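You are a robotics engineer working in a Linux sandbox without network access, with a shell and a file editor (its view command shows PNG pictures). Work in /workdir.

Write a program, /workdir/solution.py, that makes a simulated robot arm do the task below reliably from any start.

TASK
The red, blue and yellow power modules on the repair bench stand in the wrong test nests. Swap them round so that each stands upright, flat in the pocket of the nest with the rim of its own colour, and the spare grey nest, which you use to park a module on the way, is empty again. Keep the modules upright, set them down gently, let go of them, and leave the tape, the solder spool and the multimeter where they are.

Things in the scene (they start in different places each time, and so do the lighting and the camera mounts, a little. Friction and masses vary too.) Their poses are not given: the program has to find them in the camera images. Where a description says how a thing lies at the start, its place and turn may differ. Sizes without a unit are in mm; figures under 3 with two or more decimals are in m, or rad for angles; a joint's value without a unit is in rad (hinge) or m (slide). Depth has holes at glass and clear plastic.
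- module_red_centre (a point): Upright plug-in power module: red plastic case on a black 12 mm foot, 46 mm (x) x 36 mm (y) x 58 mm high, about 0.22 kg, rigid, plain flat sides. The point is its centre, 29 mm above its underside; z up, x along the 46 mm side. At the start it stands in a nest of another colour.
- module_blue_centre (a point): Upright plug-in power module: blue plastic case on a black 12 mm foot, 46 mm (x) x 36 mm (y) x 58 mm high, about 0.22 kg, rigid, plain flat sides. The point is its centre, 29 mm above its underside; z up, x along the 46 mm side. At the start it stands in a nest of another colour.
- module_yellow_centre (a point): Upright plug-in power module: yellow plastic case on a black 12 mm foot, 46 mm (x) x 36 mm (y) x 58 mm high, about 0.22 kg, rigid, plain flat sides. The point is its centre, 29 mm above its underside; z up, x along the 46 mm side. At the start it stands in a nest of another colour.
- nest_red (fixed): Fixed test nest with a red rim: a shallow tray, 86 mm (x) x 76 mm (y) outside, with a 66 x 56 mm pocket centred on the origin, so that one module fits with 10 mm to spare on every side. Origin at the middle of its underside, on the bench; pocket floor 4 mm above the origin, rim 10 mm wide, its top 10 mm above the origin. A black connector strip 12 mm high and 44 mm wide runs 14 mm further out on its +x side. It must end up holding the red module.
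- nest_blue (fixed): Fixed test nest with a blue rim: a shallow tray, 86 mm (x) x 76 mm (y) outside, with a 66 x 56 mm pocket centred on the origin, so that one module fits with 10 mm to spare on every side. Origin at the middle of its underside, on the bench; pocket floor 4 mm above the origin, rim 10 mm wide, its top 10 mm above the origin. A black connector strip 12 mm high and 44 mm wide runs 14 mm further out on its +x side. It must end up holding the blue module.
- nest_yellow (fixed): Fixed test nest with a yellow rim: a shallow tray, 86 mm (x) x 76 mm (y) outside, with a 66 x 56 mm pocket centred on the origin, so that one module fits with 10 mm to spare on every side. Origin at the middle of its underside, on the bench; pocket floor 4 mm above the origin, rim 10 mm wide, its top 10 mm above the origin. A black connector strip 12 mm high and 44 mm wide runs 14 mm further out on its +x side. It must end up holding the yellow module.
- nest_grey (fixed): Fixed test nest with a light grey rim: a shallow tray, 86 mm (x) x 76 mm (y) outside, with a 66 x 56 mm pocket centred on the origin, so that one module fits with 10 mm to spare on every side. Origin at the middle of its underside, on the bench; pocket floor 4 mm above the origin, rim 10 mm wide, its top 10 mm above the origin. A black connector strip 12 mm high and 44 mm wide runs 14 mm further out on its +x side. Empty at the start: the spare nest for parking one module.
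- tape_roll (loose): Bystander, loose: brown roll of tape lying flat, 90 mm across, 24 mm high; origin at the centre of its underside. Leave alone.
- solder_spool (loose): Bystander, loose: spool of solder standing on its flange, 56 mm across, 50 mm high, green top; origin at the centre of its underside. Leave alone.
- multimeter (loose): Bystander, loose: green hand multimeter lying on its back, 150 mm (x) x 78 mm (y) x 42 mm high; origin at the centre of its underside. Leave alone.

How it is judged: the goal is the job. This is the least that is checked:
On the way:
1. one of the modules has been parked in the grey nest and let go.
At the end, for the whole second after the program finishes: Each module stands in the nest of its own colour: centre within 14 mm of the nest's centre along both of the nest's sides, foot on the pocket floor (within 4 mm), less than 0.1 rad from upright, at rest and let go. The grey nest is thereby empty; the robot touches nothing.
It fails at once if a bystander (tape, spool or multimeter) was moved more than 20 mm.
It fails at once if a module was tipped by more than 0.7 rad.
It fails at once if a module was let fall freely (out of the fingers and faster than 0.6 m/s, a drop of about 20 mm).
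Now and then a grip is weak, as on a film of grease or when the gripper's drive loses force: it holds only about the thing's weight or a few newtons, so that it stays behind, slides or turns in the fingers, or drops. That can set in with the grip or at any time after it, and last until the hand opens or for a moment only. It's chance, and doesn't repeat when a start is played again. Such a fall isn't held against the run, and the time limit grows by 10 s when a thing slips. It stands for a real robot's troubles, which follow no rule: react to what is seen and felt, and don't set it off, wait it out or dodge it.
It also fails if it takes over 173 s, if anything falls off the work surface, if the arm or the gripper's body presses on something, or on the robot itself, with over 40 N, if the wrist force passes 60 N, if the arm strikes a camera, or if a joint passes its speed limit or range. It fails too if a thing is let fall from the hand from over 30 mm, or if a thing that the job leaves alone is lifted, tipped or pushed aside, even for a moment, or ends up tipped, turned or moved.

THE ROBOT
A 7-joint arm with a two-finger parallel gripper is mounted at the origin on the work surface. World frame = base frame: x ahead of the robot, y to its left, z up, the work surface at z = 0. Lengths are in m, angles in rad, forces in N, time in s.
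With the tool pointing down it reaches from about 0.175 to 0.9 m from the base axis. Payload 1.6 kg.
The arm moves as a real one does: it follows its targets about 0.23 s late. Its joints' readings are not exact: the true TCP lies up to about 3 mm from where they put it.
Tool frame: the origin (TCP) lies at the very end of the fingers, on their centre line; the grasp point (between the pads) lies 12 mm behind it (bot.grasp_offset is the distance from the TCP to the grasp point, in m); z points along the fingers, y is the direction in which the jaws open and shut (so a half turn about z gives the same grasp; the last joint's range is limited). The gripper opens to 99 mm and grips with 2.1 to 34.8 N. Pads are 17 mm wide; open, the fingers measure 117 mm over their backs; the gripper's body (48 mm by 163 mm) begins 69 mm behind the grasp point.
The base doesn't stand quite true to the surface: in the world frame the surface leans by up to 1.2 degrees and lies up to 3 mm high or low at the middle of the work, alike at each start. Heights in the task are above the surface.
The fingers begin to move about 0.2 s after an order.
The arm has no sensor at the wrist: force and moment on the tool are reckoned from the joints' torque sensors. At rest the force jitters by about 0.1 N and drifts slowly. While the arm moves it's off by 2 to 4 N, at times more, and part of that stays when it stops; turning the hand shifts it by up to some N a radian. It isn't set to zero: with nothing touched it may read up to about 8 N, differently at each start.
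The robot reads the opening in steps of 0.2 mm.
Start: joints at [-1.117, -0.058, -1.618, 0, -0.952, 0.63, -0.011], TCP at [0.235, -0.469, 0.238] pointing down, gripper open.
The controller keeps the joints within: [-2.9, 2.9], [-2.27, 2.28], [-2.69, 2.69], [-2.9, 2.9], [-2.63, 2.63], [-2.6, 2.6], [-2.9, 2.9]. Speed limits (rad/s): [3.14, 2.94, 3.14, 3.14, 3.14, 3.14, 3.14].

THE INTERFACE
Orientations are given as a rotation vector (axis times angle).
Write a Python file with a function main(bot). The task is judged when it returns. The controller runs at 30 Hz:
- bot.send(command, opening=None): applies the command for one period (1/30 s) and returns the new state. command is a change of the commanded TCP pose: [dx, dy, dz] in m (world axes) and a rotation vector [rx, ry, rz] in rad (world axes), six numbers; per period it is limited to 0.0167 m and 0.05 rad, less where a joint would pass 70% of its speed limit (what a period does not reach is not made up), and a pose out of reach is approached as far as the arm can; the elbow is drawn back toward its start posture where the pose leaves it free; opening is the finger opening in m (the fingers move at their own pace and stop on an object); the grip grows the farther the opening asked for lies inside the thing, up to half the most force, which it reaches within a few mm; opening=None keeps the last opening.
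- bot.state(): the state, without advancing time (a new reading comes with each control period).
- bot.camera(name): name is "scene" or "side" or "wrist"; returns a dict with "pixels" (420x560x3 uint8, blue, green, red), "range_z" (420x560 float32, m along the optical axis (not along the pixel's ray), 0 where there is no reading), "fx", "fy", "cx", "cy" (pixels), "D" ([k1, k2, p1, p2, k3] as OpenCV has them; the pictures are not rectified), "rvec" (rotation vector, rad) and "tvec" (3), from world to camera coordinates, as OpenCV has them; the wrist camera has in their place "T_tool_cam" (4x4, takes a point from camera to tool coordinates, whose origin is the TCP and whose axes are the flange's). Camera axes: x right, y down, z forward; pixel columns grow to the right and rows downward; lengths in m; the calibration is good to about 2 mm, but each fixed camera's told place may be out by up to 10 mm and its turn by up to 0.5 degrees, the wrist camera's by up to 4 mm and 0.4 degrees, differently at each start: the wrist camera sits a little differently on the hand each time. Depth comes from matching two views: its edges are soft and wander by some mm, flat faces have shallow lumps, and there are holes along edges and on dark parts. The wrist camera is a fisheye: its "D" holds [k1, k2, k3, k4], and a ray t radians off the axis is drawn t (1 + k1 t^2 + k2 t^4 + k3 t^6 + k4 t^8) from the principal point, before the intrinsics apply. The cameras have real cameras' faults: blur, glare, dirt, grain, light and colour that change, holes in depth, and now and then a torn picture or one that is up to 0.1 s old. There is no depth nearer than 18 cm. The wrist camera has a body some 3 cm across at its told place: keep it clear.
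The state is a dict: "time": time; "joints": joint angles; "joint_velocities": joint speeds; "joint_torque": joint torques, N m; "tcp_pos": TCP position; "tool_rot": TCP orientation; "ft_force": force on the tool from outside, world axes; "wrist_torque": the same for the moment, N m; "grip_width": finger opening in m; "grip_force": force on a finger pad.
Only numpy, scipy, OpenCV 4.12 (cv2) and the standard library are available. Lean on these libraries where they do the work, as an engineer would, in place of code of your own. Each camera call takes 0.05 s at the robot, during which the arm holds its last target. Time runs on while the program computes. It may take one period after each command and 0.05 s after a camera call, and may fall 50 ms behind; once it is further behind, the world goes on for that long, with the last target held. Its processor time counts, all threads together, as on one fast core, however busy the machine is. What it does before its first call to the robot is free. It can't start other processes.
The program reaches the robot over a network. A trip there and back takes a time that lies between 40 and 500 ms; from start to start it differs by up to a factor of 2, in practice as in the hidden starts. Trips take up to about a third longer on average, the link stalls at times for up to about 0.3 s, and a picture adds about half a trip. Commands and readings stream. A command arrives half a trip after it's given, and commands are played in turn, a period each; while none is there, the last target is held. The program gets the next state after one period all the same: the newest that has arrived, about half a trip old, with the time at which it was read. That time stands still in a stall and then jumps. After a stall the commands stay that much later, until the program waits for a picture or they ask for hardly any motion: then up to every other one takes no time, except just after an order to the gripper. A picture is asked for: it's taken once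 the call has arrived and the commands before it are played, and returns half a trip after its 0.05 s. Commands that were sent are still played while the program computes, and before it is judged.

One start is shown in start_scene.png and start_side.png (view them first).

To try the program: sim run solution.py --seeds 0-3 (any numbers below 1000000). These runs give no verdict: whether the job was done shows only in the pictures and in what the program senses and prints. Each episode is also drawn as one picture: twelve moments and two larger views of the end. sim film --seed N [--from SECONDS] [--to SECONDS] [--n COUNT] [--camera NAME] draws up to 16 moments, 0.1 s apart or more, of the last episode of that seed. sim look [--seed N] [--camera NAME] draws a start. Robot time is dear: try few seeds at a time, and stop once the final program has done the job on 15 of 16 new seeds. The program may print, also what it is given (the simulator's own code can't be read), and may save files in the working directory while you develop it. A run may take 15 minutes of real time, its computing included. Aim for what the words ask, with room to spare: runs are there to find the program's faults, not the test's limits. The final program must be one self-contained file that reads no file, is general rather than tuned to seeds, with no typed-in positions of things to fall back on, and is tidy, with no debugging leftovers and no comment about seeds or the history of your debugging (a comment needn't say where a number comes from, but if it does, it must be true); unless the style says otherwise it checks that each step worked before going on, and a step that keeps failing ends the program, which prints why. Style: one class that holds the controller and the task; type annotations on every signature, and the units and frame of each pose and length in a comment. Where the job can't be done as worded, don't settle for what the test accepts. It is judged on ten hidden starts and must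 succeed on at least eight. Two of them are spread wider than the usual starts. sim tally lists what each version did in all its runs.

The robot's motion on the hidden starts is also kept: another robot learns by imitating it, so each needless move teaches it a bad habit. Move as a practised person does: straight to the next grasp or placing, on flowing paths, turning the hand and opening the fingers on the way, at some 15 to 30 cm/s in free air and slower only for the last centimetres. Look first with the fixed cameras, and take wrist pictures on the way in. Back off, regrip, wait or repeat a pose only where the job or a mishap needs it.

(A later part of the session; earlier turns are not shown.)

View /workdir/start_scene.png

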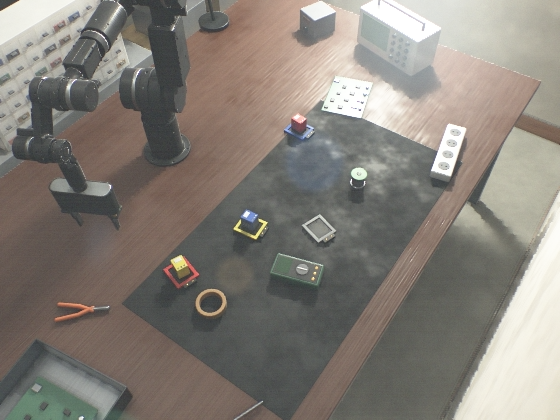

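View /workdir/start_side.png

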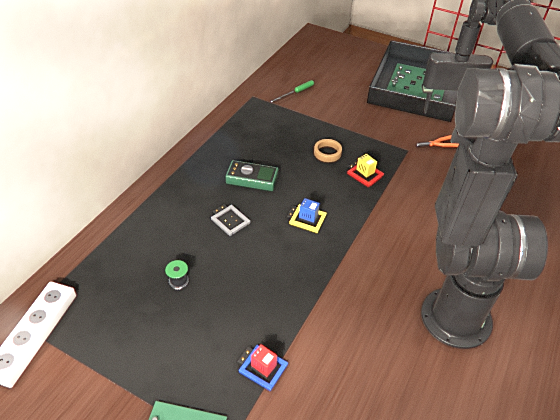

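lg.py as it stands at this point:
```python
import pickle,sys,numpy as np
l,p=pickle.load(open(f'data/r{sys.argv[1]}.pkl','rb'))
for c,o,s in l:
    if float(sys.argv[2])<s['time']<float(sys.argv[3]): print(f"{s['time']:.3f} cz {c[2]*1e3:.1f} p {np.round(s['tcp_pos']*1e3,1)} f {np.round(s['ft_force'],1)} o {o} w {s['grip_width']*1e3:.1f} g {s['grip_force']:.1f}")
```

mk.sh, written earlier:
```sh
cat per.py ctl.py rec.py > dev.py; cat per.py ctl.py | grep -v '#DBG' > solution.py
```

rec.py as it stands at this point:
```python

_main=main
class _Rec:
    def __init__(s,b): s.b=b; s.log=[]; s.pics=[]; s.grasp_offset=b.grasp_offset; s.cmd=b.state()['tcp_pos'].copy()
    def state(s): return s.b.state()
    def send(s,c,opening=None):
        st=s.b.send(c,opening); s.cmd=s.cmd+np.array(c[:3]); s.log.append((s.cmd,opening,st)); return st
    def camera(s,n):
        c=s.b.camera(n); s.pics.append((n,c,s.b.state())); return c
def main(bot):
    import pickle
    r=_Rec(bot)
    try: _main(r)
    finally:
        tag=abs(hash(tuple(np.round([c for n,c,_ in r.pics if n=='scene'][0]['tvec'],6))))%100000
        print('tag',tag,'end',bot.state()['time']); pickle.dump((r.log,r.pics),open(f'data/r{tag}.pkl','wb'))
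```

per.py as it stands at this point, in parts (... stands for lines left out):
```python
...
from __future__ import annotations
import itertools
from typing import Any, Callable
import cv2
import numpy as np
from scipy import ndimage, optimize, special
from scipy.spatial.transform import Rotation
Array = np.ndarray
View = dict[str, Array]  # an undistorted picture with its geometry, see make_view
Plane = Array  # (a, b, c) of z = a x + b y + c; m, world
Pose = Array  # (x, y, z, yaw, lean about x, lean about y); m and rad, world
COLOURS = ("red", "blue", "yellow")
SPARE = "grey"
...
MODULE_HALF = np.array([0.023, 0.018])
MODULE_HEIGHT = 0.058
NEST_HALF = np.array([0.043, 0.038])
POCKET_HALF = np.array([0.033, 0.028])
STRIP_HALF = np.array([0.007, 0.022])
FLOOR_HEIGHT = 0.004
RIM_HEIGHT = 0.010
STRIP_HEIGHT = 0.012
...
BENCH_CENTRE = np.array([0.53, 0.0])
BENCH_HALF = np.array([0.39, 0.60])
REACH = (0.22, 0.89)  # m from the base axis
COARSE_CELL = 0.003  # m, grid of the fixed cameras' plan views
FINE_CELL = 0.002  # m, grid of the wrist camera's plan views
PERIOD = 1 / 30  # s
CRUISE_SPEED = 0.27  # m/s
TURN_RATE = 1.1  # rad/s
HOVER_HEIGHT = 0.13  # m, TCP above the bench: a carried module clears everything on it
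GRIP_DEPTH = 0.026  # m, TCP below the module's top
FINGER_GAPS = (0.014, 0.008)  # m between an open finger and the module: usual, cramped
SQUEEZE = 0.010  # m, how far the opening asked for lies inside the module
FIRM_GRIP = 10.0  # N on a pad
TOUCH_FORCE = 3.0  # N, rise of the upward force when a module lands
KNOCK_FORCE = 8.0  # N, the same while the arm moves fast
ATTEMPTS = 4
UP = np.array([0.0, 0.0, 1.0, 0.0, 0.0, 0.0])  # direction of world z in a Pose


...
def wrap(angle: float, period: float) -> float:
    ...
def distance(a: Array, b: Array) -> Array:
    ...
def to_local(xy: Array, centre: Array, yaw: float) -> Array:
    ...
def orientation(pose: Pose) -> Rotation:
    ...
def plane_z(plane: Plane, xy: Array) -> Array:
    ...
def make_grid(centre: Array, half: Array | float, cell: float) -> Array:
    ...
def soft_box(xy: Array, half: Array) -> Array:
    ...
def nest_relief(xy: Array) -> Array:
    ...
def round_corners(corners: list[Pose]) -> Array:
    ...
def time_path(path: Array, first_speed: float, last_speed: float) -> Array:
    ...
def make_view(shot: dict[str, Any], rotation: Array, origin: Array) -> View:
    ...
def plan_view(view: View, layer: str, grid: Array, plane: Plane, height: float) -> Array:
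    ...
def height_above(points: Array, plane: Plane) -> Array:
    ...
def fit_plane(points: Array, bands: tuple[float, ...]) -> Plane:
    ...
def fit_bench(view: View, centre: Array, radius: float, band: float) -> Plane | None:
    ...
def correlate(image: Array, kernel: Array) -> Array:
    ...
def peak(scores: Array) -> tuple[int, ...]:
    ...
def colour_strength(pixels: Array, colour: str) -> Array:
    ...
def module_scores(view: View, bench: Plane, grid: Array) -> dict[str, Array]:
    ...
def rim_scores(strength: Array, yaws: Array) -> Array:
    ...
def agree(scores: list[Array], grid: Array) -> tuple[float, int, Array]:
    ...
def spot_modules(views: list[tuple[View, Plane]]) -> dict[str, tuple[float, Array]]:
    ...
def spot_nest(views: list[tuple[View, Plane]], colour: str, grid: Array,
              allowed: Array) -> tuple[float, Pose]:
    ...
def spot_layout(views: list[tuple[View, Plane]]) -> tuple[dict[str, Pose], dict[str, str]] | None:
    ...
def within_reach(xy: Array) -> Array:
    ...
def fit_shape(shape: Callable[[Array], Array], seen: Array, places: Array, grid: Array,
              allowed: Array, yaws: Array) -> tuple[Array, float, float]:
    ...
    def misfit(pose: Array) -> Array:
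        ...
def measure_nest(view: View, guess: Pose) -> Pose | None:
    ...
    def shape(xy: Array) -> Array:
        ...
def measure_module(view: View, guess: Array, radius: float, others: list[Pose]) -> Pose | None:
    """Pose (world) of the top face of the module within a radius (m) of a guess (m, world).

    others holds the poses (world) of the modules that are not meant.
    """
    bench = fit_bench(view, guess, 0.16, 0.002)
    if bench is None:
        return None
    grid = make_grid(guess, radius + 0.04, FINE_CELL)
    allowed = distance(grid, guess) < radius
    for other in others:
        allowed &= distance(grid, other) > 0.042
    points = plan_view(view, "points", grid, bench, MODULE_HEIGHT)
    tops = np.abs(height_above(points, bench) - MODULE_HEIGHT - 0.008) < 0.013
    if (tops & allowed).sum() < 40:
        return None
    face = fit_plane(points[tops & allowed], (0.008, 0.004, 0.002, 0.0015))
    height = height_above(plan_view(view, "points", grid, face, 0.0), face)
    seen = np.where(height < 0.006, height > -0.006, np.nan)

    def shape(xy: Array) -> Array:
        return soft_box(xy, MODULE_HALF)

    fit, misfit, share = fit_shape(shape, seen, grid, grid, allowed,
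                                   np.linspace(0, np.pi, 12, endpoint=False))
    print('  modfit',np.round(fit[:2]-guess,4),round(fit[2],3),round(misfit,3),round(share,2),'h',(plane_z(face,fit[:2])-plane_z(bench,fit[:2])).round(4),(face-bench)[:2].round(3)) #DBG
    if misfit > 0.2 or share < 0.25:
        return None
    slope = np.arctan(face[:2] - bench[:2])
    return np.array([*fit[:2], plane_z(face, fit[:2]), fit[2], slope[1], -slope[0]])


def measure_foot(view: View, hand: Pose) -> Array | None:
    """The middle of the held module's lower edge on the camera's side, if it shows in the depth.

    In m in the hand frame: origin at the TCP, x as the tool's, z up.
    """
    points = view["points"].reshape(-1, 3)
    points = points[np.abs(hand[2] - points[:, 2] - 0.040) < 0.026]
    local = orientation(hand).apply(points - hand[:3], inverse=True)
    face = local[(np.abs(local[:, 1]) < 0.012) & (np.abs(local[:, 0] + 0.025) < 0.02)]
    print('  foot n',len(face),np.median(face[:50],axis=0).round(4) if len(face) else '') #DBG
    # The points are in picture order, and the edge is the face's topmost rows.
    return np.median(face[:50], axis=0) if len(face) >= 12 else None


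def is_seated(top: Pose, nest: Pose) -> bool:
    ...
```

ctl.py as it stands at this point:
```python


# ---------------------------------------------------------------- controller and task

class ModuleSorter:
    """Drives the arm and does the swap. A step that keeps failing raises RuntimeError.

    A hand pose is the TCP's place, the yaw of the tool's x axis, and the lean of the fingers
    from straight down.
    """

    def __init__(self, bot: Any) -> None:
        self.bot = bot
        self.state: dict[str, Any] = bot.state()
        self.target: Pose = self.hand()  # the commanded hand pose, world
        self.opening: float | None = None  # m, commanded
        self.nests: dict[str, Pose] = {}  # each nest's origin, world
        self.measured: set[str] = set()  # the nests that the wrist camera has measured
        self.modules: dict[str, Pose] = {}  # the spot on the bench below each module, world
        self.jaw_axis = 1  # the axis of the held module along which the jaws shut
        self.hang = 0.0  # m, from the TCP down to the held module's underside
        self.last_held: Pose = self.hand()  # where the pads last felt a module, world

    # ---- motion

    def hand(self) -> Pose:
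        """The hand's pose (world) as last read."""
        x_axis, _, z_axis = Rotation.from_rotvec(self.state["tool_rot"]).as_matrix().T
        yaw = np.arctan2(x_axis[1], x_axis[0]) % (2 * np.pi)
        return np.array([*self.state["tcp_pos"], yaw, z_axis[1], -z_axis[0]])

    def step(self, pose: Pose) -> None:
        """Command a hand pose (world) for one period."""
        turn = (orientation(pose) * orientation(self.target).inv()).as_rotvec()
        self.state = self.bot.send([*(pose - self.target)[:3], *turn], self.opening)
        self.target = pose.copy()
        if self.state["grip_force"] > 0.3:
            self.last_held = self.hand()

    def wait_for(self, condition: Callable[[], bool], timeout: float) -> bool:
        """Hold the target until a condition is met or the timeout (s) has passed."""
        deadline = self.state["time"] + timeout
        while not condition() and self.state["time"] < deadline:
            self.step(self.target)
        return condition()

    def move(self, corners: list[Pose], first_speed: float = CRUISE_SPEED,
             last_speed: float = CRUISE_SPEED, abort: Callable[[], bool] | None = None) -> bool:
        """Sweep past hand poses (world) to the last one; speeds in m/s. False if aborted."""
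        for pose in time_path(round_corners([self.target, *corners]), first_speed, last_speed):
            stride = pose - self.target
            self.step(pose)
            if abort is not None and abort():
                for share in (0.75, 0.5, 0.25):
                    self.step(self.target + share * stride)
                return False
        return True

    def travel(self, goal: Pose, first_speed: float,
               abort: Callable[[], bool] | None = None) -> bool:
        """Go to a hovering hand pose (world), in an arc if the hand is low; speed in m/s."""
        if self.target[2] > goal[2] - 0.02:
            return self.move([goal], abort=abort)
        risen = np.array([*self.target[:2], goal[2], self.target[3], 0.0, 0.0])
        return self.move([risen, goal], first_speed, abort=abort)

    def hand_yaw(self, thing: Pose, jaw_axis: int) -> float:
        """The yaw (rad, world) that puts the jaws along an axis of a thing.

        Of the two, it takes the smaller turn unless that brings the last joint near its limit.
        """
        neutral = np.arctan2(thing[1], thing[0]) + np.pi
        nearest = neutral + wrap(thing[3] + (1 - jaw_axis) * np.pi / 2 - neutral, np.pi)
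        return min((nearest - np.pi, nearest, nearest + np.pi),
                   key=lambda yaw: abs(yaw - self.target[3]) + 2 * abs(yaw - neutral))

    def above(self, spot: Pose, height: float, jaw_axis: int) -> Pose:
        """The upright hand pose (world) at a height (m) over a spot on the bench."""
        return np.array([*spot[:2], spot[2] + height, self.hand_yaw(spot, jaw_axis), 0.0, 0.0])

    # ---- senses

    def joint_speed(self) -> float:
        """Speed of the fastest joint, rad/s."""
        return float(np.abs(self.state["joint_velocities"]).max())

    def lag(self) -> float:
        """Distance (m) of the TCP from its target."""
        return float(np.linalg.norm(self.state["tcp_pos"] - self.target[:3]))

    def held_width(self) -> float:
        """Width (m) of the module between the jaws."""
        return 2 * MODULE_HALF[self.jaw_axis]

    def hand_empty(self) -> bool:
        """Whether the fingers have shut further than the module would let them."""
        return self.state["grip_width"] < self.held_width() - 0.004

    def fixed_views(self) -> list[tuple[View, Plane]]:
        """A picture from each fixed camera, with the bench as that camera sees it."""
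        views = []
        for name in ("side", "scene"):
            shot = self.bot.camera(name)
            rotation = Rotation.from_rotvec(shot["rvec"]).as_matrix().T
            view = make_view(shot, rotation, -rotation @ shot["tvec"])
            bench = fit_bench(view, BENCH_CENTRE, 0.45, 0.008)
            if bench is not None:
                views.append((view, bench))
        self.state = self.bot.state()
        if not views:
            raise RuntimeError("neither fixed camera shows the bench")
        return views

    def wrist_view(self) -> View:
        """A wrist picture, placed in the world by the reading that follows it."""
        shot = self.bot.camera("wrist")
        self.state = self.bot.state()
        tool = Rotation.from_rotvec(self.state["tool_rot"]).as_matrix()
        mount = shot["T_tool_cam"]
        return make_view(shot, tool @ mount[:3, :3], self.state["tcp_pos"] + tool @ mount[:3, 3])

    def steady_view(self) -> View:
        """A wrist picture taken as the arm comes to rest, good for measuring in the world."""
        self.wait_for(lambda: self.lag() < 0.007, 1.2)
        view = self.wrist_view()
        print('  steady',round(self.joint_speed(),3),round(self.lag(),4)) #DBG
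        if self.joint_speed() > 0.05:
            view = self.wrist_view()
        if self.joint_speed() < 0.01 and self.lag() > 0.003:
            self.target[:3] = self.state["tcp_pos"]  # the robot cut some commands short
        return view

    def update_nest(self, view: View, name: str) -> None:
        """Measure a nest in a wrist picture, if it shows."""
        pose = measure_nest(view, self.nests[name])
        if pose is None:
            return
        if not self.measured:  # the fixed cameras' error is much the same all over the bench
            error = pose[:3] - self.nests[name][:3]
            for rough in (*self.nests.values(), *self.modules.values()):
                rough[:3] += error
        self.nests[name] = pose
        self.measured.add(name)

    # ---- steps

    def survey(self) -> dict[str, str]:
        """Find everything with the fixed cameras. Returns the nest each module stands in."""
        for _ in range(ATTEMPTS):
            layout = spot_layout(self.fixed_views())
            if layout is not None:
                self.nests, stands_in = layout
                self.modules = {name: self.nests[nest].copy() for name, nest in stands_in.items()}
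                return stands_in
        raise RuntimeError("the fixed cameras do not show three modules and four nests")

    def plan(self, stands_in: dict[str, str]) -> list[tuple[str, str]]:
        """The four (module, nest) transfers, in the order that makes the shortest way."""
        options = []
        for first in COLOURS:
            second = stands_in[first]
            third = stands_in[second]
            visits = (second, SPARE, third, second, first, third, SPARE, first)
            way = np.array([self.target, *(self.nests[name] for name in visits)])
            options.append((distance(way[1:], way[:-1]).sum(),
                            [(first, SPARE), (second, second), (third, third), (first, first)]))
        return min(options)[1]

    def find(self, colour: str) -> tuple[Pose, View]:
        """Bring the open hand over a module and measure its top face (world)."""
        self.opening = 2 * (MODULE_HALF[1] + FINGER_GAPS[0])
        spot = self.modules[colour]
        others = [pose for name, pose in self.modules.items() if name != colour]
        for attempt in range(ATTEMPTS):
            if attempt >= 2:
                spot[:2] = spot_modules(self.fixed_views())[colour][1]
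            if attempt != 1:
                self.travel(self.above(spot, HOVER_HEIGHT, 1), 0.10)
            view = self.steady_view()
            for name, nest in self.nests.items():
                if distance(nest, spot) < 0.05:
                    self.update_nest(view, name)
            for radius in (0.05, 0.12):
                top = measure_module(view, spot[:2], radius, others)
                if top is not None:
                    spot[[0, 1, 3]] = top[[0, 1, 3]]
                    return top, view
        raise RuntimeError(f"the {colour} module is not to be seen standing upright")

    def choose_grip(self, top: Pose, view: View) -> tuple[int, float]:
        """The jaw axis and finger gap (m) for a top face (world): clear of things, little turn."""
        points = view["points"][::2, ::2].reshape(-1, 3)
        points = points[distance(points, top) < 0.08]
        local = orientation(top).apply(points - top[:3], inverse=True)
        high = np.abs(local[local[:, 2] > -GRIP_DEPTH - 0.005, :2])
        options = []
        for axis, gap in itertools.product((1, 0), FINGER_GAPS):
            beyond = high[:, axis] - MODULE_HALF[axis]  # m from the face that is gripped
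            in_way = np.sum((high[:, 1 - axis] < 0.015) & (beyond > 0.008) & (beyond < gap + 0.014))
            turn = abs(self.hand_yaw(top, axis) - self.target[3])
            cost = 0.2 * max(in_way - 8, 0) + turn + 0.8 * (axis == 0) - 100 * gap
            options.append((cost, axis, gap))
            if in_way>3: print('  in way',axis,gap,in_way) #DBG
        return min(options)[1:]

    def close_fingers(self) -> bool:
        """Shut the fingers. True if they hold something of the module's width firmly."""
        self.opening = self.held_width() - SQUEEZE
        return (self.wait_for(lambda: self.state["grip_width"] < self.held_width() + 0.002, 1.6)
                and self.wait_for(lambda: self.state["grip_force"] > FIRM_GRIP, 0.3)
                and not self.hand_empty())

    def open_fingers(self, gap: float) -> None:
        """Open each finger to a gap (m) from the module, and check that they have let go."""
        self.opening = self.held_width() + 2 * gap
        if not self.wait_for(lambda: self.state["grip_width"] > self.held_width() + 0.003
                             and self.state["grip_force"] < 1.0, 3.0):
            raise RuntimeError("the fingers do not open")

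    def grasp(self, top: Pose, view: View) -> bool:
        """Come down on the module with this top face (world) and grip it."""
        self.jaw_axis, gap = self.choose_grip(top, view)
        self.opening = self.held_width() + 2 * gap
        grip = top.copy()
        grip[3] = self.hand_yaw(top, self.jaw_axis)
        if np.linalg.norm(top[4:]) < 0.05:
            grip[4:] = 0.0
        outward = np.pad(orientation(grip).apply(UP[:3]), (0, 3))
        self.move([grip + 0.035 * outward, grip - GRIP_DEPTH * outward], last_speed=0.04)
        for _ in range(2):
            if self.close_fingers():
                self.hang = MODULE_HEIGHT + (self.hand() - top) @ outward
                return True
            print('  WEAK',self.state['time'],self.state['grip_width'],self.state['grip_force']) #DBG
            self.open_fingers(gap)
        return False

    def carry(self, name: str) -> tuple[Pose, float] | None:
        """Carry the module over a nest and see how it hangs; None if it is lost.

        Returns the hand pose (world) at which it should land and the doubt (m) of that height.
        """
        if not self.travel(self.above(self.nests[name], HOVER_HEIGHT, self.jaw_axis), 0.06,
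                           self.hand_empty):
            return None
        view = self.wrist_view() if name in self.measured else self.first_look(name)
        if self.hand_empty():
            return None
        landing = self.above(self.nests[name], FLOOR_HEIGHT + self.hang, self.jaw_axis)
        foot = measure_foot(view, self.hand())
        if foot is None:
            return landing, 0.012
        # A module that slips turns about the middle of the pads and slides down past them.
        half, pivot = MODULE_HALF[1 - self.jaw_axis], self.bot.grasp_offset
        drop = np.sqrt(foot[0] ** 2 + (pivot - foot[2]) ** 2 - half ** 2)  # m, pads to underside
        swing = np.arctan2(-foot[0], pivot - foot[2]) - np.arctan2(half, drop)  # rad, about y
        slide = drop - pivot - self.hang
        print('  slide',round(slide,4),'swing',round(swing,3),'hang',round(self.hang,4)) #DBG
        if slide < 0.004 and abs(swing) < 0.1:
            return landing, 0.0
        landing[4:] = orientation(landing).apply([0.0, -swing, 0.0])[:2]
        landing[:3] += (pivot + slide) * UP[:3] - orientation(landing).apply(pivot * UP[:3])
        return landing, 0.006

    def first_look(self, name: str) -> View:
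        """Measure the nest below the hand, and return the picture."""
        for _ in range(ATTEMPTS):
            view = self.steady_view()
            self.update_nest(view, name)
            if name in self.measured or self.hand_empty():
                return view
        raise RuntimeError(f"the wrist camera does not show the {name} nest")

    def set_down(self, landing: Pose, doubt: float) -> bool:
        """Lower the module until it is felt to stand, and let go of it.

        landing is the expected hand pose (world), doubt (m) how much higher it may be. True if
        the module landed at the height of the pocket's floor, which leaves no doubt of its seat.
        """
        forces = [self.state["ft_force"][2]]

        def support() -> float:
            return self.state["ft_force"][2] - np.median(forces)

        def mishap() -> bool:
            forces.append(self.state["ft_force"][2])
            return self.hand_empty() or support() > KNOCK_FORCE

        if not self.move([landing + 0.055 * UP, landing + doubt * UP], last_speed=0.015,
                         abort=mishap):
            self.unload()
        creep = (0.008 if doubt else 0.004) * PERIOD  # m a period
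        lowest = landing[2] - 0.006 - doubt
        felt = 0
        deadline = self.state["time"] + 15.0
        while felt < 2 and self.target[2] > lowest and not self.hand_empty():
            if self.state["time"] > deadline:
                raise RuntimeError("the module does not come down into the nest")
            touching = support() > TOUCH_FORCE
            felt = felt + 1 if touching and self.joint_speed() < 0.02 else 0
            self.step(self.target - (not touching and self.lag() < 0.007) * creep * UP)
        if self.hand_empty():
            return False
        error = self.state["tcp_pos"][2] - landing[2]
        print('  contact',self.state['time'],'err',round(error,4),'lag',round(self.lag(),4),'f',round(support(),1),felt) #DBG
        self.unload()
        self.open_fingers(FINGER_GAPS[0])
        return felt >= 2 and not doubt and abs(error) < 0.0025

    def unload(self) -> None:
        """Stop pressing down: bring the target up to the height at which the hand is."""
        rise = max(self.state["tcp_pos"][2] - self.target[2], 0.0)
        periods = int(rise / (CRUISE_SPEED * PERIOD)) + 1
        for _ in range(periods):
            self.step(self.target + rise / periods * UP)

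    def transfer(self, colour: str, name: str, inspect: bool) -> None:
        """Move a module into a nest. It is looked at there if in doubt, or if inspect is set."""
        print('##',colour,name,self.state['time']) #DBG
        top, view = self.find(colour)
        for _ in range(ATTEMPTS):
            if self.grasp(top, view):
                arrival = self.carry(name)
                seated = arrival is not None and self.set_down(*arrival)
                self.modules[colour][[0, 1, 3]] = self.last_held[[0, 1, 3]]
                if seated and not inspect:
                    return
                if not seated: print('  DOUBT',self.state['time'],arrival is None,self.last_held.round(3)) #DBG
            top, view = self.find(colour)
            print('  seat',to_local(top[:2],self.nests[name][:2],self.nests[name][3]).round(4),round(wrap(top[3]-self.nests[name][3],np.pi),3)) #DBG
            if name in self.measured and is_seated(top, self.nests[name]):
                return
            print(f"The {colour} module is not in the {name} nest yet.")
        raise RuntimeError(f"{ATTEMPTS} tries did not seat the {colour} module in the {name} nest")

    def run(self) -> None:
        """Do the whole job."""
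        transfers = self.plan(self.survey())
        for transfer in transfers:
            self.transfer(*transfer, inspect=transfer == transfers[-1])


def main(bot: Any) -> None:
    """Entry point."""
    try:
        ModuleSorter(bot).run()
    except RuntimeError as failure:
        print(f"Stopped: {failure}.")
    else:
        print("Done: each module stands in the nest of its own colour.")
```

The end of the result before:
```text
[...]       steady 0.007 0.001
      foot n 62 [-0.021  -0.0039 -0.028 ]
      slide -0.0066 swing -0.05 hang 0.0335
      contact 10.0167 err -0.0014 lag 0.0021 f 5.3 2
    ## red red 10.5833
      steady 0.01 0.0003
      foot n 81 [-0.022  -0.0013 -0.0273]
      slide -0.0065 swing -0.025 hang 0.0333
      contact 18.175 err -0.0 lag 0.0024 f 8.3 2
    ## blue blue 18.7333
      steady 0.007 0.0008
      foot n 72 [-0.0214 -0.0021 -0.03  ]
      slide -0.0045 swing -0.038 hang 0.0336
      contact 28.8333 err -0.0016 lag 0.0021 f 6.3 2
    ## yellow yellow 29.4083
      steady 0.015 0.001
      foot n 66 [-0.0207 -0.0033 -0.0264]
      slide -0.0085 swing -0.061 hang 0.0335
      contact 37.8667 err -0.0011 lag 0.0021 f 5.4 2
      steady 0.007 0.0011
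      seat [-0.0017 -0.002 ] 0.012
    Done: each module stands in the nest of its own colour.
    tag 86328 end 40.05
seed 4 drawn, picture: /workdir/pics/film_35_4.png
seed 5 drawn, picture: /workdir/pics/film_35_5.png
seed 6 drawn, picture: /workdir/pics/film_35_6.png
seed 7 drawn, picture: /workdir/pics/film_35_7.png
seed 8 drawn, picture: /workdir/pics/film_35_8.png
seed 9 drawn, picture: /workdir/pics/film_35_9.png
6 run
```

```bash
cd /workdir; python3 lg.py 24685 25.5 27.0; cat > t2.py <<'E'
import pickle,numpy as np
np.set_printoptions(linewidth=220,suppress=True)
for t in(24685,94423):
  l,p=pickle.load(open(f'data/r{t}.pkl','rb'))
  c=p[3][1];print((c['range_z'][204:222,284:312]*1e3).round().astype(int))
E
python3 t2.py; sim film --seed 4 --from 25.5 --to 30 --n 12 --camera side
```

```text
25.525 cz 32.6 p [580.1 262.4  35.8] f [ 1.2 -2.2 -0.8] o 0.025999999999999995 w 64.1 g 0.0
25.567 cz 32.6 p [580.4 262.6  35.3] f [ 1.  -1.5 -0.2] o 0.025999999999999995 w 64.1 g 0.0
25.600 cz 32.6 p [580.5 262.6  34.9] f [ 0.8 -1.4 -0.1] o 0.025999999999999995 w 64.1 g 0.0
25.633 cz 32.6 p [580.7 262.7  34.7] f [ 1.6 -1.4 -0.4] o 0.025999999999999995 w 63.0 g 0.0
25.667 cz 32.6 p [580.8 262.8  34.6] f [ 1.7 -1.2 -0.1] o 0.025999999999999995 w 58.2 g 0.0
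25.700 cz 32.6 p [580.8 262.8  34.4] f [ 2. -1.  0.] o 0.025999999999999995 w 51.3 g 0.0
25.733 cz 32.6 p [580.8 262.8  34.3] f [ 1.7 -1.2 -0. ] o 0.025999999999999995 w 43.3 g 0.0
25.767 cz 32.6 p [580.7 262.7  34.1] f [ 0.1 -3.7  4.5] o 0.025999999999999995 w 35.9 g 18.6
25.800 cz 32.6 p [580.8 262.7  34.1] f [ 0.4 -1.9  6.2] o 0.025999999999999995 w 35.9 g 17.3
25.833 cz 32.8 p [580.8 262.7  34.1] f [ 0.5 -2.   6. ] o 0.025999999999999995 w 35.9 g 17.3
25.858 cz 33.4 p [580.8 262.7  34.1] f [ 0.4 -2.1  6.2] o 0.025999999999999995 w 35.9 g 17.3
25.900 cz 34.4 p [580.8 262.7  34.1] f [ 0.6 -2.2  6.1] o 0.025999999999999995 w 35.9 g 17.3
25.925 cz 36.2 p [580.8 262.7  34.1] f [ 0.6 -2.1  6.3] o 0.025999999999999995 w 35.9 g 17.3
25.958 cz 38.7 p [580.8 262.7  34. ] f [ 1.9 -1.5  1.9] o 0.025999999999999995 w 35.9 g 17.4
26.000 cz 42.1 p [580.9 262.8  33.9] f [ 1.3 -1.6  1.5] o 0.025999999999999995 w 35.9 g 10.7
26.033 cz 46.4 p [580.8 262.8  33.6] f [ 1.2 -1.2  0.9] o 0.025999999999999995 w 35.9 g 9.9
26.067 cz 51.6 p [580.8 262.7  33.4] f [ 1.8 -0.7  0.6] o 0.025999999999999995 w 35.9 g 9.8
26.100 cz 57.7 p [580.8 262.8  33.2] f [ 1.9 -0.5  1.4] o 0.025999999999999995 w 35.9 g 9.7
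26.125 cz 64.6 p [580.7 262.7  33.1] f [ 2.  -0.4  1. ] o 0.025999999999999995 w 35.9 g 9.7
26.167 cz 72.1 p [580.6 262.7  32.8] f [ 2.3 -0.5  1.1] o 0.025999999999999995 w 35.9 g 9.7
26.200 cz 79.8 p [580.7 262.8  32.8] f [ 2.3 -0.6  0.8] o 0.025999999999999995 w 35.9 g 9.7
26.233 cz 87.4 p [580.6 262.7  32.8] f [ 2.5 -0.4  0.6] o 0.025999999999999995 w 35.9 g 9.7
26.267 cz 94.4 p [580.6 262.7  32.8] f [ 2.5 -0.6  0.4] o 0.025999999999999995 w 35.9 g 9.7
26.300 cz 100.8 p [580.6 262.7  32.8] f [ 2.8 -0.6 -1.2] o 0.025999999999999995 w 35.9 g 9.7
26.333 cz 106.4 p [580.2 262.6  33.1] f [ 1.3 -0.9 -1.6] o 0.025999999999999995 w 35.9 g 9.7
26.367 cz 111.1 p [579.6 262.3  33.7] f [ 1.1 -0.9 -2.2] o 0.025999999999999995 w 35.9 g 9.7
26.400 cz 115.0 p [579. 262.  35.] f [ 0.3 -1.3 -2.8] o 0.025999999999999995 w 35.9 g 9.7
26.433 cz 118.2 p [578.7 261.9  37. ] f [ 1.3 -0.5 -1.7] o 0.025999999999999995 w 35.9 g 9.7
26.467 cz 120.7 p [578.6 261.9  40.1] f [-0.5 -1.8 -3.4] o 0.025999999999999995 w 35.9 g 9.7
26.500 cz 122.6 p [578.6 261.8  43.9] f [-0.6 -1.3 -3.1] o 0.025999999999999995 w 35.9 g 9.7
26.533 cz 124.1 p [579.  261.6  48.8] f [ 0.2 -1.4 -1.8] o 0.025999999999999995 w 35.9 g 9.7
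26.558 cz 125.1 p [579.5 261.2  52.9] f [ 1.5 -1.3 -3. ] o 0.025999999999999995 w 35.9 g 9.7
26.600 cz 125.8 p [580.6 260.   60.7] f [-0.4 -0.6 -2.4] o 0.025999999999999995 w 35.6 g 9.6
26.633 cz 126.2 p [581.8 258.4  67.6] f [ 0.2 -0.5 -2.4] o 0.025999999999999995 w 31.1 g 0.0
26.667 cz 126.5 p [583.5 256.1  74.6] f [-0.3 -0.9 -2.2] o 0.025999999999999995 w 28.5 g 0.0
26.692 cz 126.7 p [585.  253.9  80. ] f [ 0.  -1.3 -0.7] o 0.025999999999999995 w 27.4 g 0.0
26.733 cz 126.8 p [587.8 249.3  88.7] f [-0.3 -0.  -1.3] o 0.025999999999999995 w 26.6 g 0.0
26.758 cz 126.8 p [589.7 246.   93.5] f [ 0.9 -1.  -0.7] o 0.064 w 26.3 g 0.0
26.800 cz 126.9 p [593.  239.5 100.9] f [ 1.1  0.1 -1.3] o 0.064 w 26.2 g 0.0
26.833 cz 126.9 p [595.8 233.7 106. ] f [ 0.5 -1.2 -0.5] o 0.064 w 26.0 g 0.0
26.867 cz 126.9 p [598.8 227.2 110.2] f [ 0.8 -0.5 -0.3] o 0.064 w 26.0 g 0.0
26.900 cz 127.0 p [601.8 220.4 113.8] f [ 0.5 -0.1 -0. ] o 0.064 w 26.0 g 0.0
26.933 cz 127.0 p [605.  213.2 116.9] f [-0.4 -1.3 -0.4] o 0.064 w 26.0 g 0.0
26.967 cz 127.1 p [608.2 205.9 119.5] f [ 0.7 -1.6  0.4] o 0.064 w 26.0 g 0.0
[[286 287 287 286 286 285 286 285 285 287 287 285 286 286 286 286 286 286 285 285 284 286   0 284 286 285   0 280]
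 [286 287 287 286 286 287 287 285 287 288 287 286 288 287 286 286 287 287 287 287 286 286 285 287 286 285 283 282]
 [286 286 287 287 288 285 286 287 288 286 286 287 286 285 287 287 288 285 287 286 288 286 287 287 288 286 282 281]
 [287 287 288 288 287 286 287 287 287 287 286 287 287 288 287 288 288 287 288 287 287 286 287 286 288 287 284 281]
 [287 287 286 287 286 285 287 287 279   0   0   0   0 283 287 289 289 286 288 289 288 288 286 287 288 287 285 281]
 [  0   0   0   0   0   0 274   0   0   0   0   0   0   0 282 289 287 288 288   0   0   0   0   0   0 287 283   0]
 [  0   0 198   0   0   0   0   0 190 186 184   0   0   0   0   0   0   0   0   0   0   0   0   0   0   0   0   0]
 [190 187 184 185 189 189 190 187 184 183 182 183 183   0   0   0   0   0   0   0   0   0   0   0   0   0   0   0]
 [  0 182 183 182 183 183 183 182 182 181 181 183 182   0   0   0   0   0   0   0   0   0   0   0   0   0   0   0]
 [  0   0   0   0   0   0   0   0   0   0   0   0   0   0   0   0   0   0   0   0   0   0   0   0   0   0   0   0]
 [  0   0   0   0   0   0   0   0   0   0   0   0   0   0   0   0   0   0   0   0   0   0   0   0   0   0   0   0]
 [  0   0   0   0   0   0   0   0   0   0   0   0   0   0   0   0   0   0   0   0   0   0   0   0   0   0   0   0]
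 [  0   0   0   0   0   0   0   0   0   0   0   0   0   0   0   0   0   0   0   0   0   0   0   0   0   0   0   0]
 [  0   0   0   0   0   0   0   0   0   0   0   0   0   0   0   0   0   0   0   0   0   0   0   0   0   0   0   0]
 [  0   0   0   0   0   0   0   0   0   0   0   0   0   0   0   0   0   0   0   0   0   0   0   0   0   0   0   0]
 [  0   0   0   0   0   0   0   0   0   0   0   0   0   0   0   0   0   0   0   0   0   0   0   0   0   0   0   0]
 [  0   0   0   0   0   0   0   0   0   0   0   0   0   0   0   0   0   0   0   0   0   0   0   0   0   0   0   0]
 [  0   0   0   0   0   0   0   0   0   0   0   0   0   0   0   0   0   0   0   0   0   0   0   0   0   0   0   0]]
[[290 288 287 288 288 288 288 288 289 288 288 288 289 289 289 286 289 289 288 288 288 287 287 289 288 288 288 287]
 [288 288 289 289 288 288 287 289 288 289 289 290 289 289 287 286 287 289 289 288 289 290 288 289 288 288 289 288]
 [289 289 289 289 291 289 289 288 289 289 289 289 289 289 287 288 289 290 289 290 290 289 289 289 288 288 287 288]
 [290 289 292 288 290 289 291 290 291 290 289 288 290 291 289 290 289 290 290 289 289 287 290 288 289 289 289 289]
 [290 290 291 289 290 290 290 290 290 290 288 290   0 292 290 290 290 290 291 290 288 288 289 290 291 289 290 290]
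 [290 287 286 286 287 290 290 289 288 288 289 290 290 290 291 290 288 289 290 289 290 290 291 290 289 290 291 290]
 [261   0 254 265   0   0 277 272 272   0   0   0 284 287 281 277 275   0   0 278 283   0 286   0 287 288   0 287]
 [201 194 200   0 197   0   0 226 229 228 226   0   0   0   0 222   0 217 219 231   0   0   0   0   0   0   0   0]
 [183 184 184 184 183 185 189 190 191 190 188 193 203 197 191 188 190 189 188 192 194 190 185 184 184 187 187 186]
 [182 182 181 183 183 181 182 183 184 183 183 184 184 183 181 182 183 183 183 184 182 181 182 183 182 182 181 181]
 [  0   0   0   0   0   0   0   0   0   0   0   0   0   0   0   0   0   0   0   0   0   0   0   0   0   0   0   0]
 [  0   0   0   0   0   0   0   0   0   0   0   0   0   0   0   0   0   0   0   0   0   0   0   0   0   0   0   0]
 [  0   0   0   0   0   0   0   0   0   0   0   0   0   0   0   0   0   0   0   0   0   0   0   0   0   0   0   0]
 [  0   0   0   0   0   0   0   0   0   0   0   0   0   0   0   0   0   0   0   0   0   0   0   0   0   0   0   0]
 [  0   0   0   0   0   0   0   0   0   0   0   0   0   0   0   0   0   0   0   0   0   0   0   0   0   0   0   0]
 [  0   0   0   0   0   0   0   0   0   0   0   0   0   0   0   0   0   0   0   0   0   0   0   0   0   0   0   0]
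 [  0   0   0   0   0   0   0   0   0   0   0   0   0   0   0   0   0   0   0   0   0   0   0   0   0   0   0   0]
 [  0   0   0   0   0   0   0   0   0   0   0   0   0   0   0   0   0   0   0   0   0   0   0   0   0   0   0   0]]
picture: /workdir/pics/part_0_4.png
```

View /workdir/pics/part_0_4.png

```bash
cd /workdir; cat > pl.py <<'E'
import pickle,sys,numpy as np,cv2
ims=[]
for tag in sys.argv[1:]:
    l,p=pickle.load(open(f'data/r{tag}.pkl','rb'))
    S=[s for _,_,s in l];t=np.array([s['time'] for s in S]);P=np.array([s['tcp_pos'] for s in S])
    v=np.r_[0,np.linalg.norm(np.diff(P,axis=0),axis=1)/np.maximum(np.diff(t),1e-3)]
    im=np.full((400,1800,3),255,np.uint8);k=1790/t[-1]
    for i in range(int(t[-1])+1): cv2.line(im,(int(i*k),0),(int(i*k),400),(225,)*3);cv2.putText(im,str(i),(int(i*k),395),0,.4,(0,0,0))
    for y,c in((v*1000,(255,0,0)),(P[:,2]*2000,(0,150,0)),(np.array([s['ft_force'][2] for s in S])*5,(0,0,255)),(np.array([s['grip_width'] for s in S])*2000,(0,0,0))):
        cv2.polylines(im,[np.c_[t*k,350-y].astype(np.int32)],False,c,1,cv2.LINE_AA)
    ims.append(im)
cv2.imwrite('a.png',np.vstack(ims))
E
python3 pl.py 24685 94423 86328
```

View /workdir/a.png

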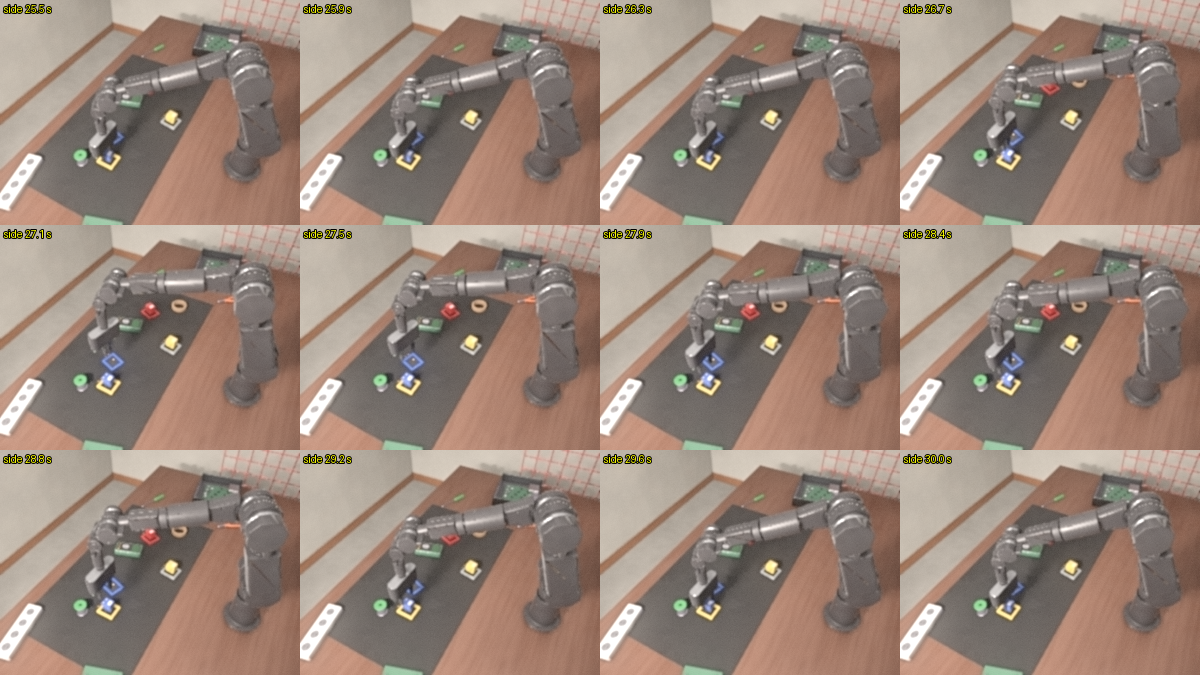

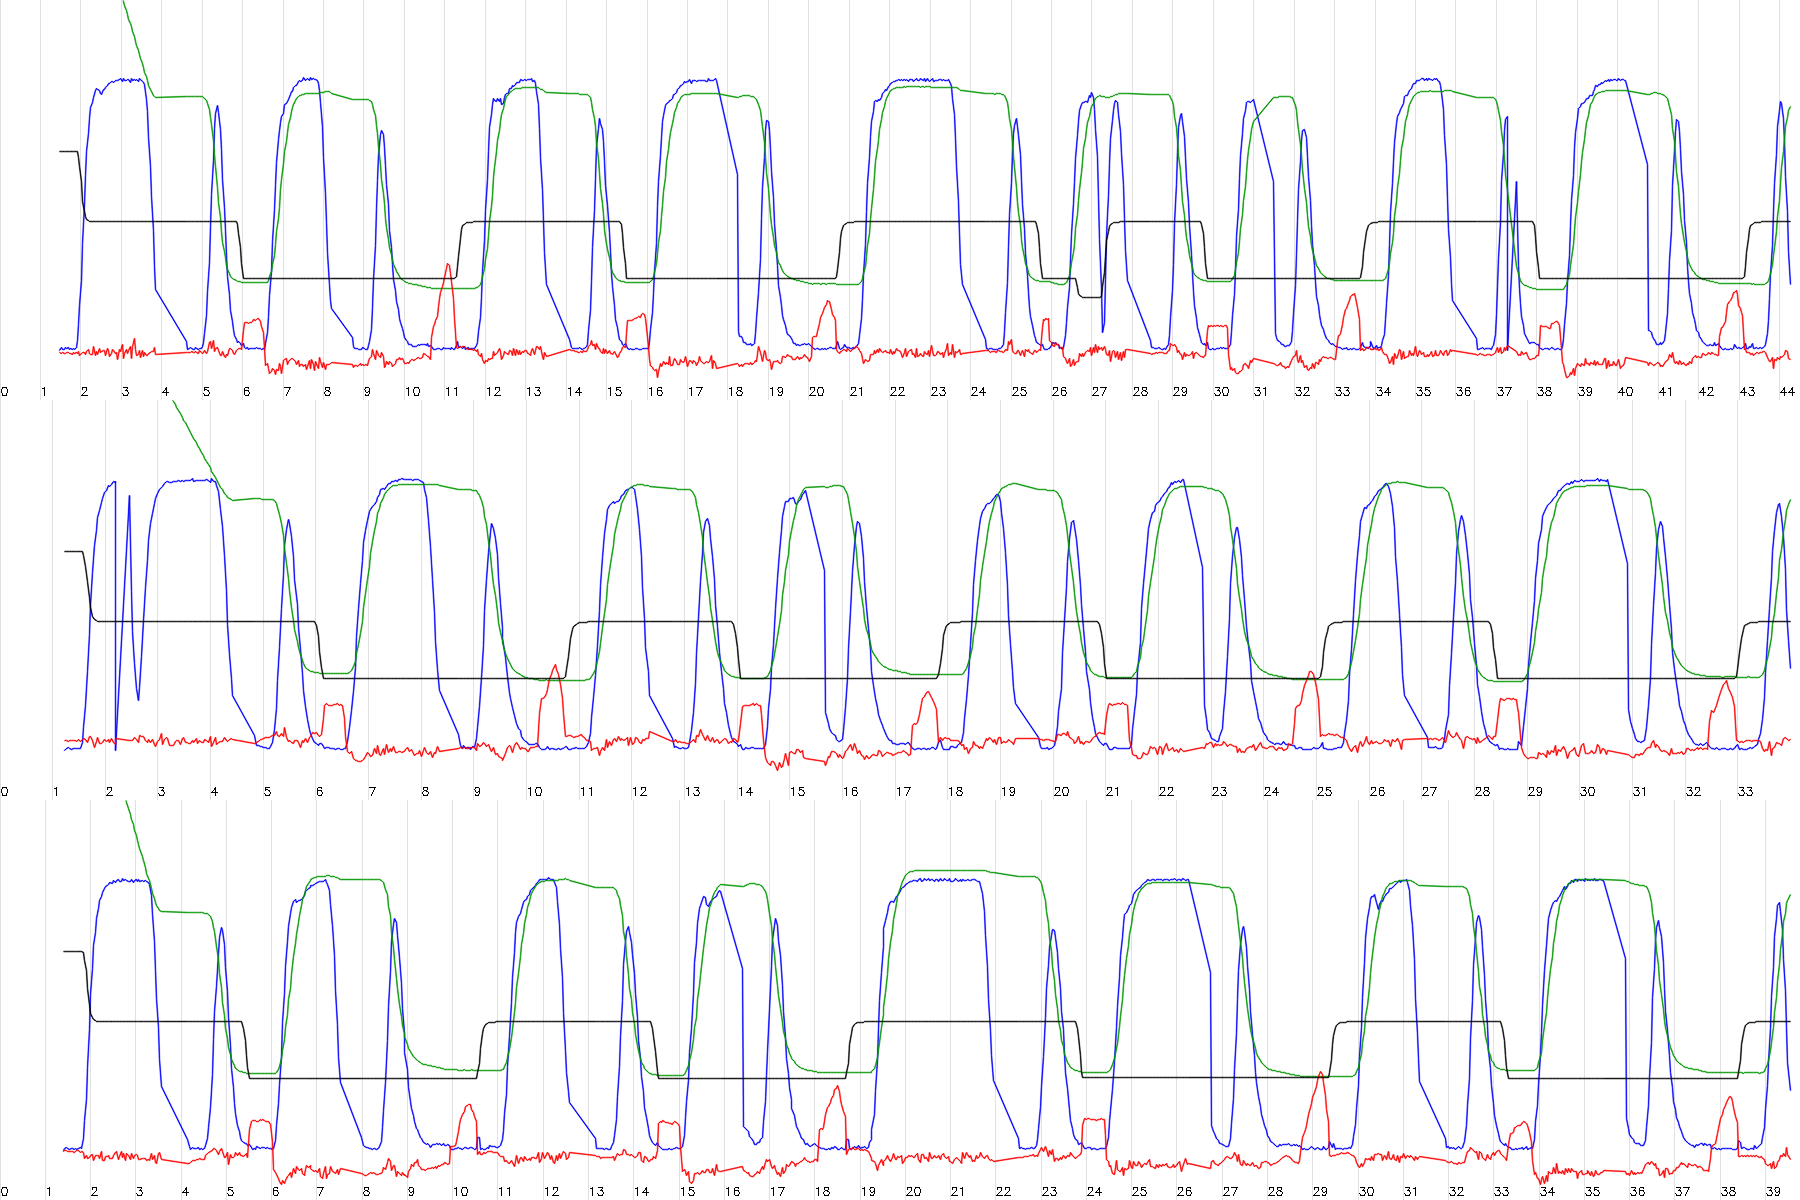

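```bash
cd /workdir; python3 - <<'E'
def sub(f,pairs):
    s=open(f).read()
    for a,b in pairs:
        assert s.count(a)==1,a
        s=s.replace(a,b)
    open(f,'w').write(s)
sub('per.py',[
('FIRM_GRIP = 10.0','FIRM_GRIP = 13.0'),
('height > -0.006','height > -0.004'),
('''    # The points are in picture order, and the edge is the face's topmost rows.
    return np.median(face[:50], axis=0) if len(face) >= 12 else None
''','''    if len(face) < 12:
        return None
    # The edge is the face's first rows in the picture; their soft depth reads about 7 mm high.
    return np.median(face[:50], axis=0) - 0.007 * UP[:3]
''')])
sub('ctl.py',[
('''                for share in''','''                stride[2] = max(stride[2], 0.0)  # brake softly, but go no lower
                for share in'''),
('''        self.last_held: Pose''','''        self.slipped = False  # whether the held module was seen to have moved in the fingers
        self.last_held: Pose'''),
('''        if foot is None:
            return landing, 0.012
''','''        self.slipped = False
        if foot is None:
            return landing, 0.008
'''),
('''        if slide < 0.004 and abs(swing) < 0.1:
''','''        self.slipped = bool(slide > 0.005 or abs(swing) > 0.15)
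        if not self.slipped:
'''),
('''        if not self.move([landing + 0.055 * UP, landing + doubt * UP], last_speed=0.015,
                         abort=mishap):''','''        way_down = [landing + 0.055 * UP, landing + (doubt - 0.0005) * UP]
        if not self.move(way_down, last_speed=0.015, abort=mishap):'''),
('''        self.unload()
        self.open_fingers(FINGER_GAPS[0])
        return felt >= 2 and not doubt and''','''        self.release(FINGER_GAPS[0])
        return felt >= 2 and not self.slipped and'''),
('''    def open_fingers(self, gap: float) -> None:
        """Open each finger to a gap (m) from the module, and check that they have let go."""
        self.opening = self.held_width() + 2 * gap
        if not self.wait_for(lambda: self.state["grip_width"] > self.held_width() + 0.003
                             and self.state["grip_force"] < 1.0, 3.0):
            raise RuntimeError("the fingers do not open")
''','''    def release(self, gap: float) -> None:
        """Order the fingers open to a gap (m) from the module, a little ahead of the next move."""
        self.opening = self.held_width() + 2 * gap
        self.unload()
        for _ in range(4):
            self.step(self.target)

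    def confirm_release(self) -> None:
        """Check that the fingers have opened and hold nothing."""
        if not self.wait_for(lambda: self.state["grip_width"] > self.held_width() + 0.003
                             and self.state["grip_force"] < 1.0, 3.0):
            raise RuntimeError("the fingers do not open")

    def approach(self, spot: Pose) -> None:
        """Take the open hand over a spot (world), checking as it rises that it has let go."""
        self.opening = 2 * (MODULE_HALF[1] + FINGER_GAPS[0])
        risen = self.state["tcp_pos"][2] + 0.004  # m, world z

        def dragging() -> bool:
            return self.state["tcp_pos"][2] > risen and self.state["grip_force"] > 1.0

        while not self.travel(self.above(spot, HOVER_HEIGHT, 1), 0.08, dragging):
            self.confirm_release()
        self.confirm_release()
'''),
('''            self.open_fingers(gap)
''','''            self.release(gap)
            self.confirm_release()
'''),
('''        self.opening = 2 * (MODULE_HALF[1] + FINGER_GAPS[0])
        spot =''','        spot ='),
('self.travel(self.above(spot, HOVER_HEIGHT, 1), 0.10)','self.approach(spot)'),
])
E
sh mk.sh
cat > inj.py <<'E'

_send=_Rec.send
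def send(s,c,opening=None):
    d=s.__dict__; closed=opening is not None and opening<.04
    if closed and not d.get('was'): d['n']=d.get('n',0)+1; d['k']=0
    d['was']=closed
    if closed:
        d['k']+=1
        if d['n']==1 and 48<d['k']<52: opening=.0362
        if d['n']==2 and 48<d['k']<56: opening=.0360
        if d['n']==3 and 48<d['k']<54: opening=.042
        if d['n']==5 and 48<d['k']<50: opening=.040
    return _send(s,c,opening)
_Rec.send=send
E
cat dev.py inj.py > devi.py; sim run devi.py --seeds 10-12 | grep -v -e nestfit -e steady
```

```text
seed 10: ran (27.42 s, 0.9 s of it while the program computed)
  peaks (forces smoothed over 0.04 s; joint_speed as a share of its limit): {'wrist_N': 7.35, 'joint_speed': 0.21}
  printed:
    ## yellow grey 0.5583
      modfit [-0.0015  0.0032] 2.841 0.051 0.93 h 0.0612 [-0.007  0.004]
      foot n 121 [-0.0209 -0.0045 -0.0394]
      slide 0.0123 swing -0.036 hang 0.0333
      contact 10.3417 err 0.0018 lag 0.004 f 3.5 2
      DOUBT 10.5083 False [ 0.604  0.331  0.052  3.583  0.017 -0.036]
      modfit [-0.0017  0.0012] 0.442 0.046 0.93 h 0.0613 [-0.008 -0.   ]
      seat [0.0022 0.0026] 0.004
    ## red red 11.8083
      modfit [-0.0038  0.0035] 0.418 0.052 0.93 h 0.0613 [-0.008  0.002]
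      DOUBT 16.25 True [ 5.360e-01  4.300e-02  6.000e-02  3.545e+00 -1.000e-03  3.000e-03]
      modfit [0.0001 0.0031] 0.395 0.05 0.91 h 0.0612 [-0.006  0.007]
      seat [0.0051 0.1504] 0.739
    The red module is not in the red nest yet.
      foot n 122 [-0.0218 -0.002  -0.0322]
      slide 0.0052 swing -0.025 hang 0.0335
      DOUBT 20.8167 False [ 0.505 -0.041  0.128  3.08  -0.    -0.007]
    Stopped: the red module is not to be seen standing upright.
    tag 71857 end 26.0333
seed 11: ran (27.92 s, 0.92 s of it while the program computed)
  peaks (forces smoothed over 0.04 s; joint_speed as a share of its limit): {'wrist_N': 14.1, 'joint_speed': 0.17}
  printed:
    ## red grey 0.6167
      modfit [0.0029 0.0011] 2.687 0.052 0.93 h 0.0613 [ 0.004 -0.002]
      foot n 164 [-0.0206 -0.0024 -0.0385]
      slide 0.011 swing -0.043 hang 0.0335
      contact 10.675 err 0.0 lag 0.0036 f 7.1 2
      DOUBT 10.8417 False [ 0.513  0.177  0.047  3.437  0.014 -0.044]
      modfit [-0.0001 -0.002 ] 0.318 0.053 0.93 h 0.0614 [-0.003  0.   ]
      seat [ 0.001  -0.0005] 0.026
    ## blue blue 12.2167
      modfit [0.0036 0.0039] 0.052 0.043 0.95 h 0.0614 [ 0.003 -0.013]
      DOUBT 16.2583 True [ 4.350e-01  4.400e-02  5.400e-02  3.194e+00 -0.000e+00  3.000e-03]
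      modfit [ 0.0018 -0.0023] 0.05 0.053 0.95 h 0.0614 [-0.002 -0.006]
      seat [-0.2624  0.2499] 0.412
    The blue module is not in the blue nest yet.
      DOUBT 20.8667 True [ 4.950e-01 -7.500e-02  1.310e-01  3.043e+00 -1.000e-03 -4.000e-03]
    Stopped: the blue module is not to be seen standing upright.
    tag 12169 end 26.525
seed 12: ran (24.34 s, 0.85 s of it while the program computed)
  peaks (forces smoothed over 0.04 s; joint_speed as a share of its limit): {'wrist_N': 16.61, 'joint_speed': 0.18}
  printed:
    ## red grey 0.7167
      modfit [-0.002  -0.0007] 2.862 0.049 0.94 h 0.0613 [-0.002  0.003]
      foot n 134 [-0.0216 -0.0032 -0.0325]
      slide 0.0055 swing -0.027 hang 0.0334
      contact 9.9333 err 0.0005 lag 0.0038 f 7.0 2
      DOUBT 10.1 False [ 4.510e-01 -7.000e-03  4.500e-02  3.097e+00 -1.000e-03 -3.100e-02]
      modfit [-0.0007  0.0004] -0.034 0.048 0.96 h 0.0611 [-0.002 -0.012]
      seat [0.0007 0.0008] 0.014
    ## blue blue 11.5833
      modfit [0.0066 0.006 ] 0.157 0.05 0.92 h 0.061 [-0.     0.009]
      DOUBT 17.0417 True [ 0.535 -0.027  0.135  2.999 -0.    -0.005]
    Stopped: the blue module is not to be seen standing upright.
    tag 94532 end 22.9167
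seed 10 drawn, picture: /workdir/pics/film_38_10.png
seed 11 drawn, picture: /workdir/pics/film_38_11.png
seed 12 drawn, picture: /workdir/pics/film_38_12.png
3 run
```

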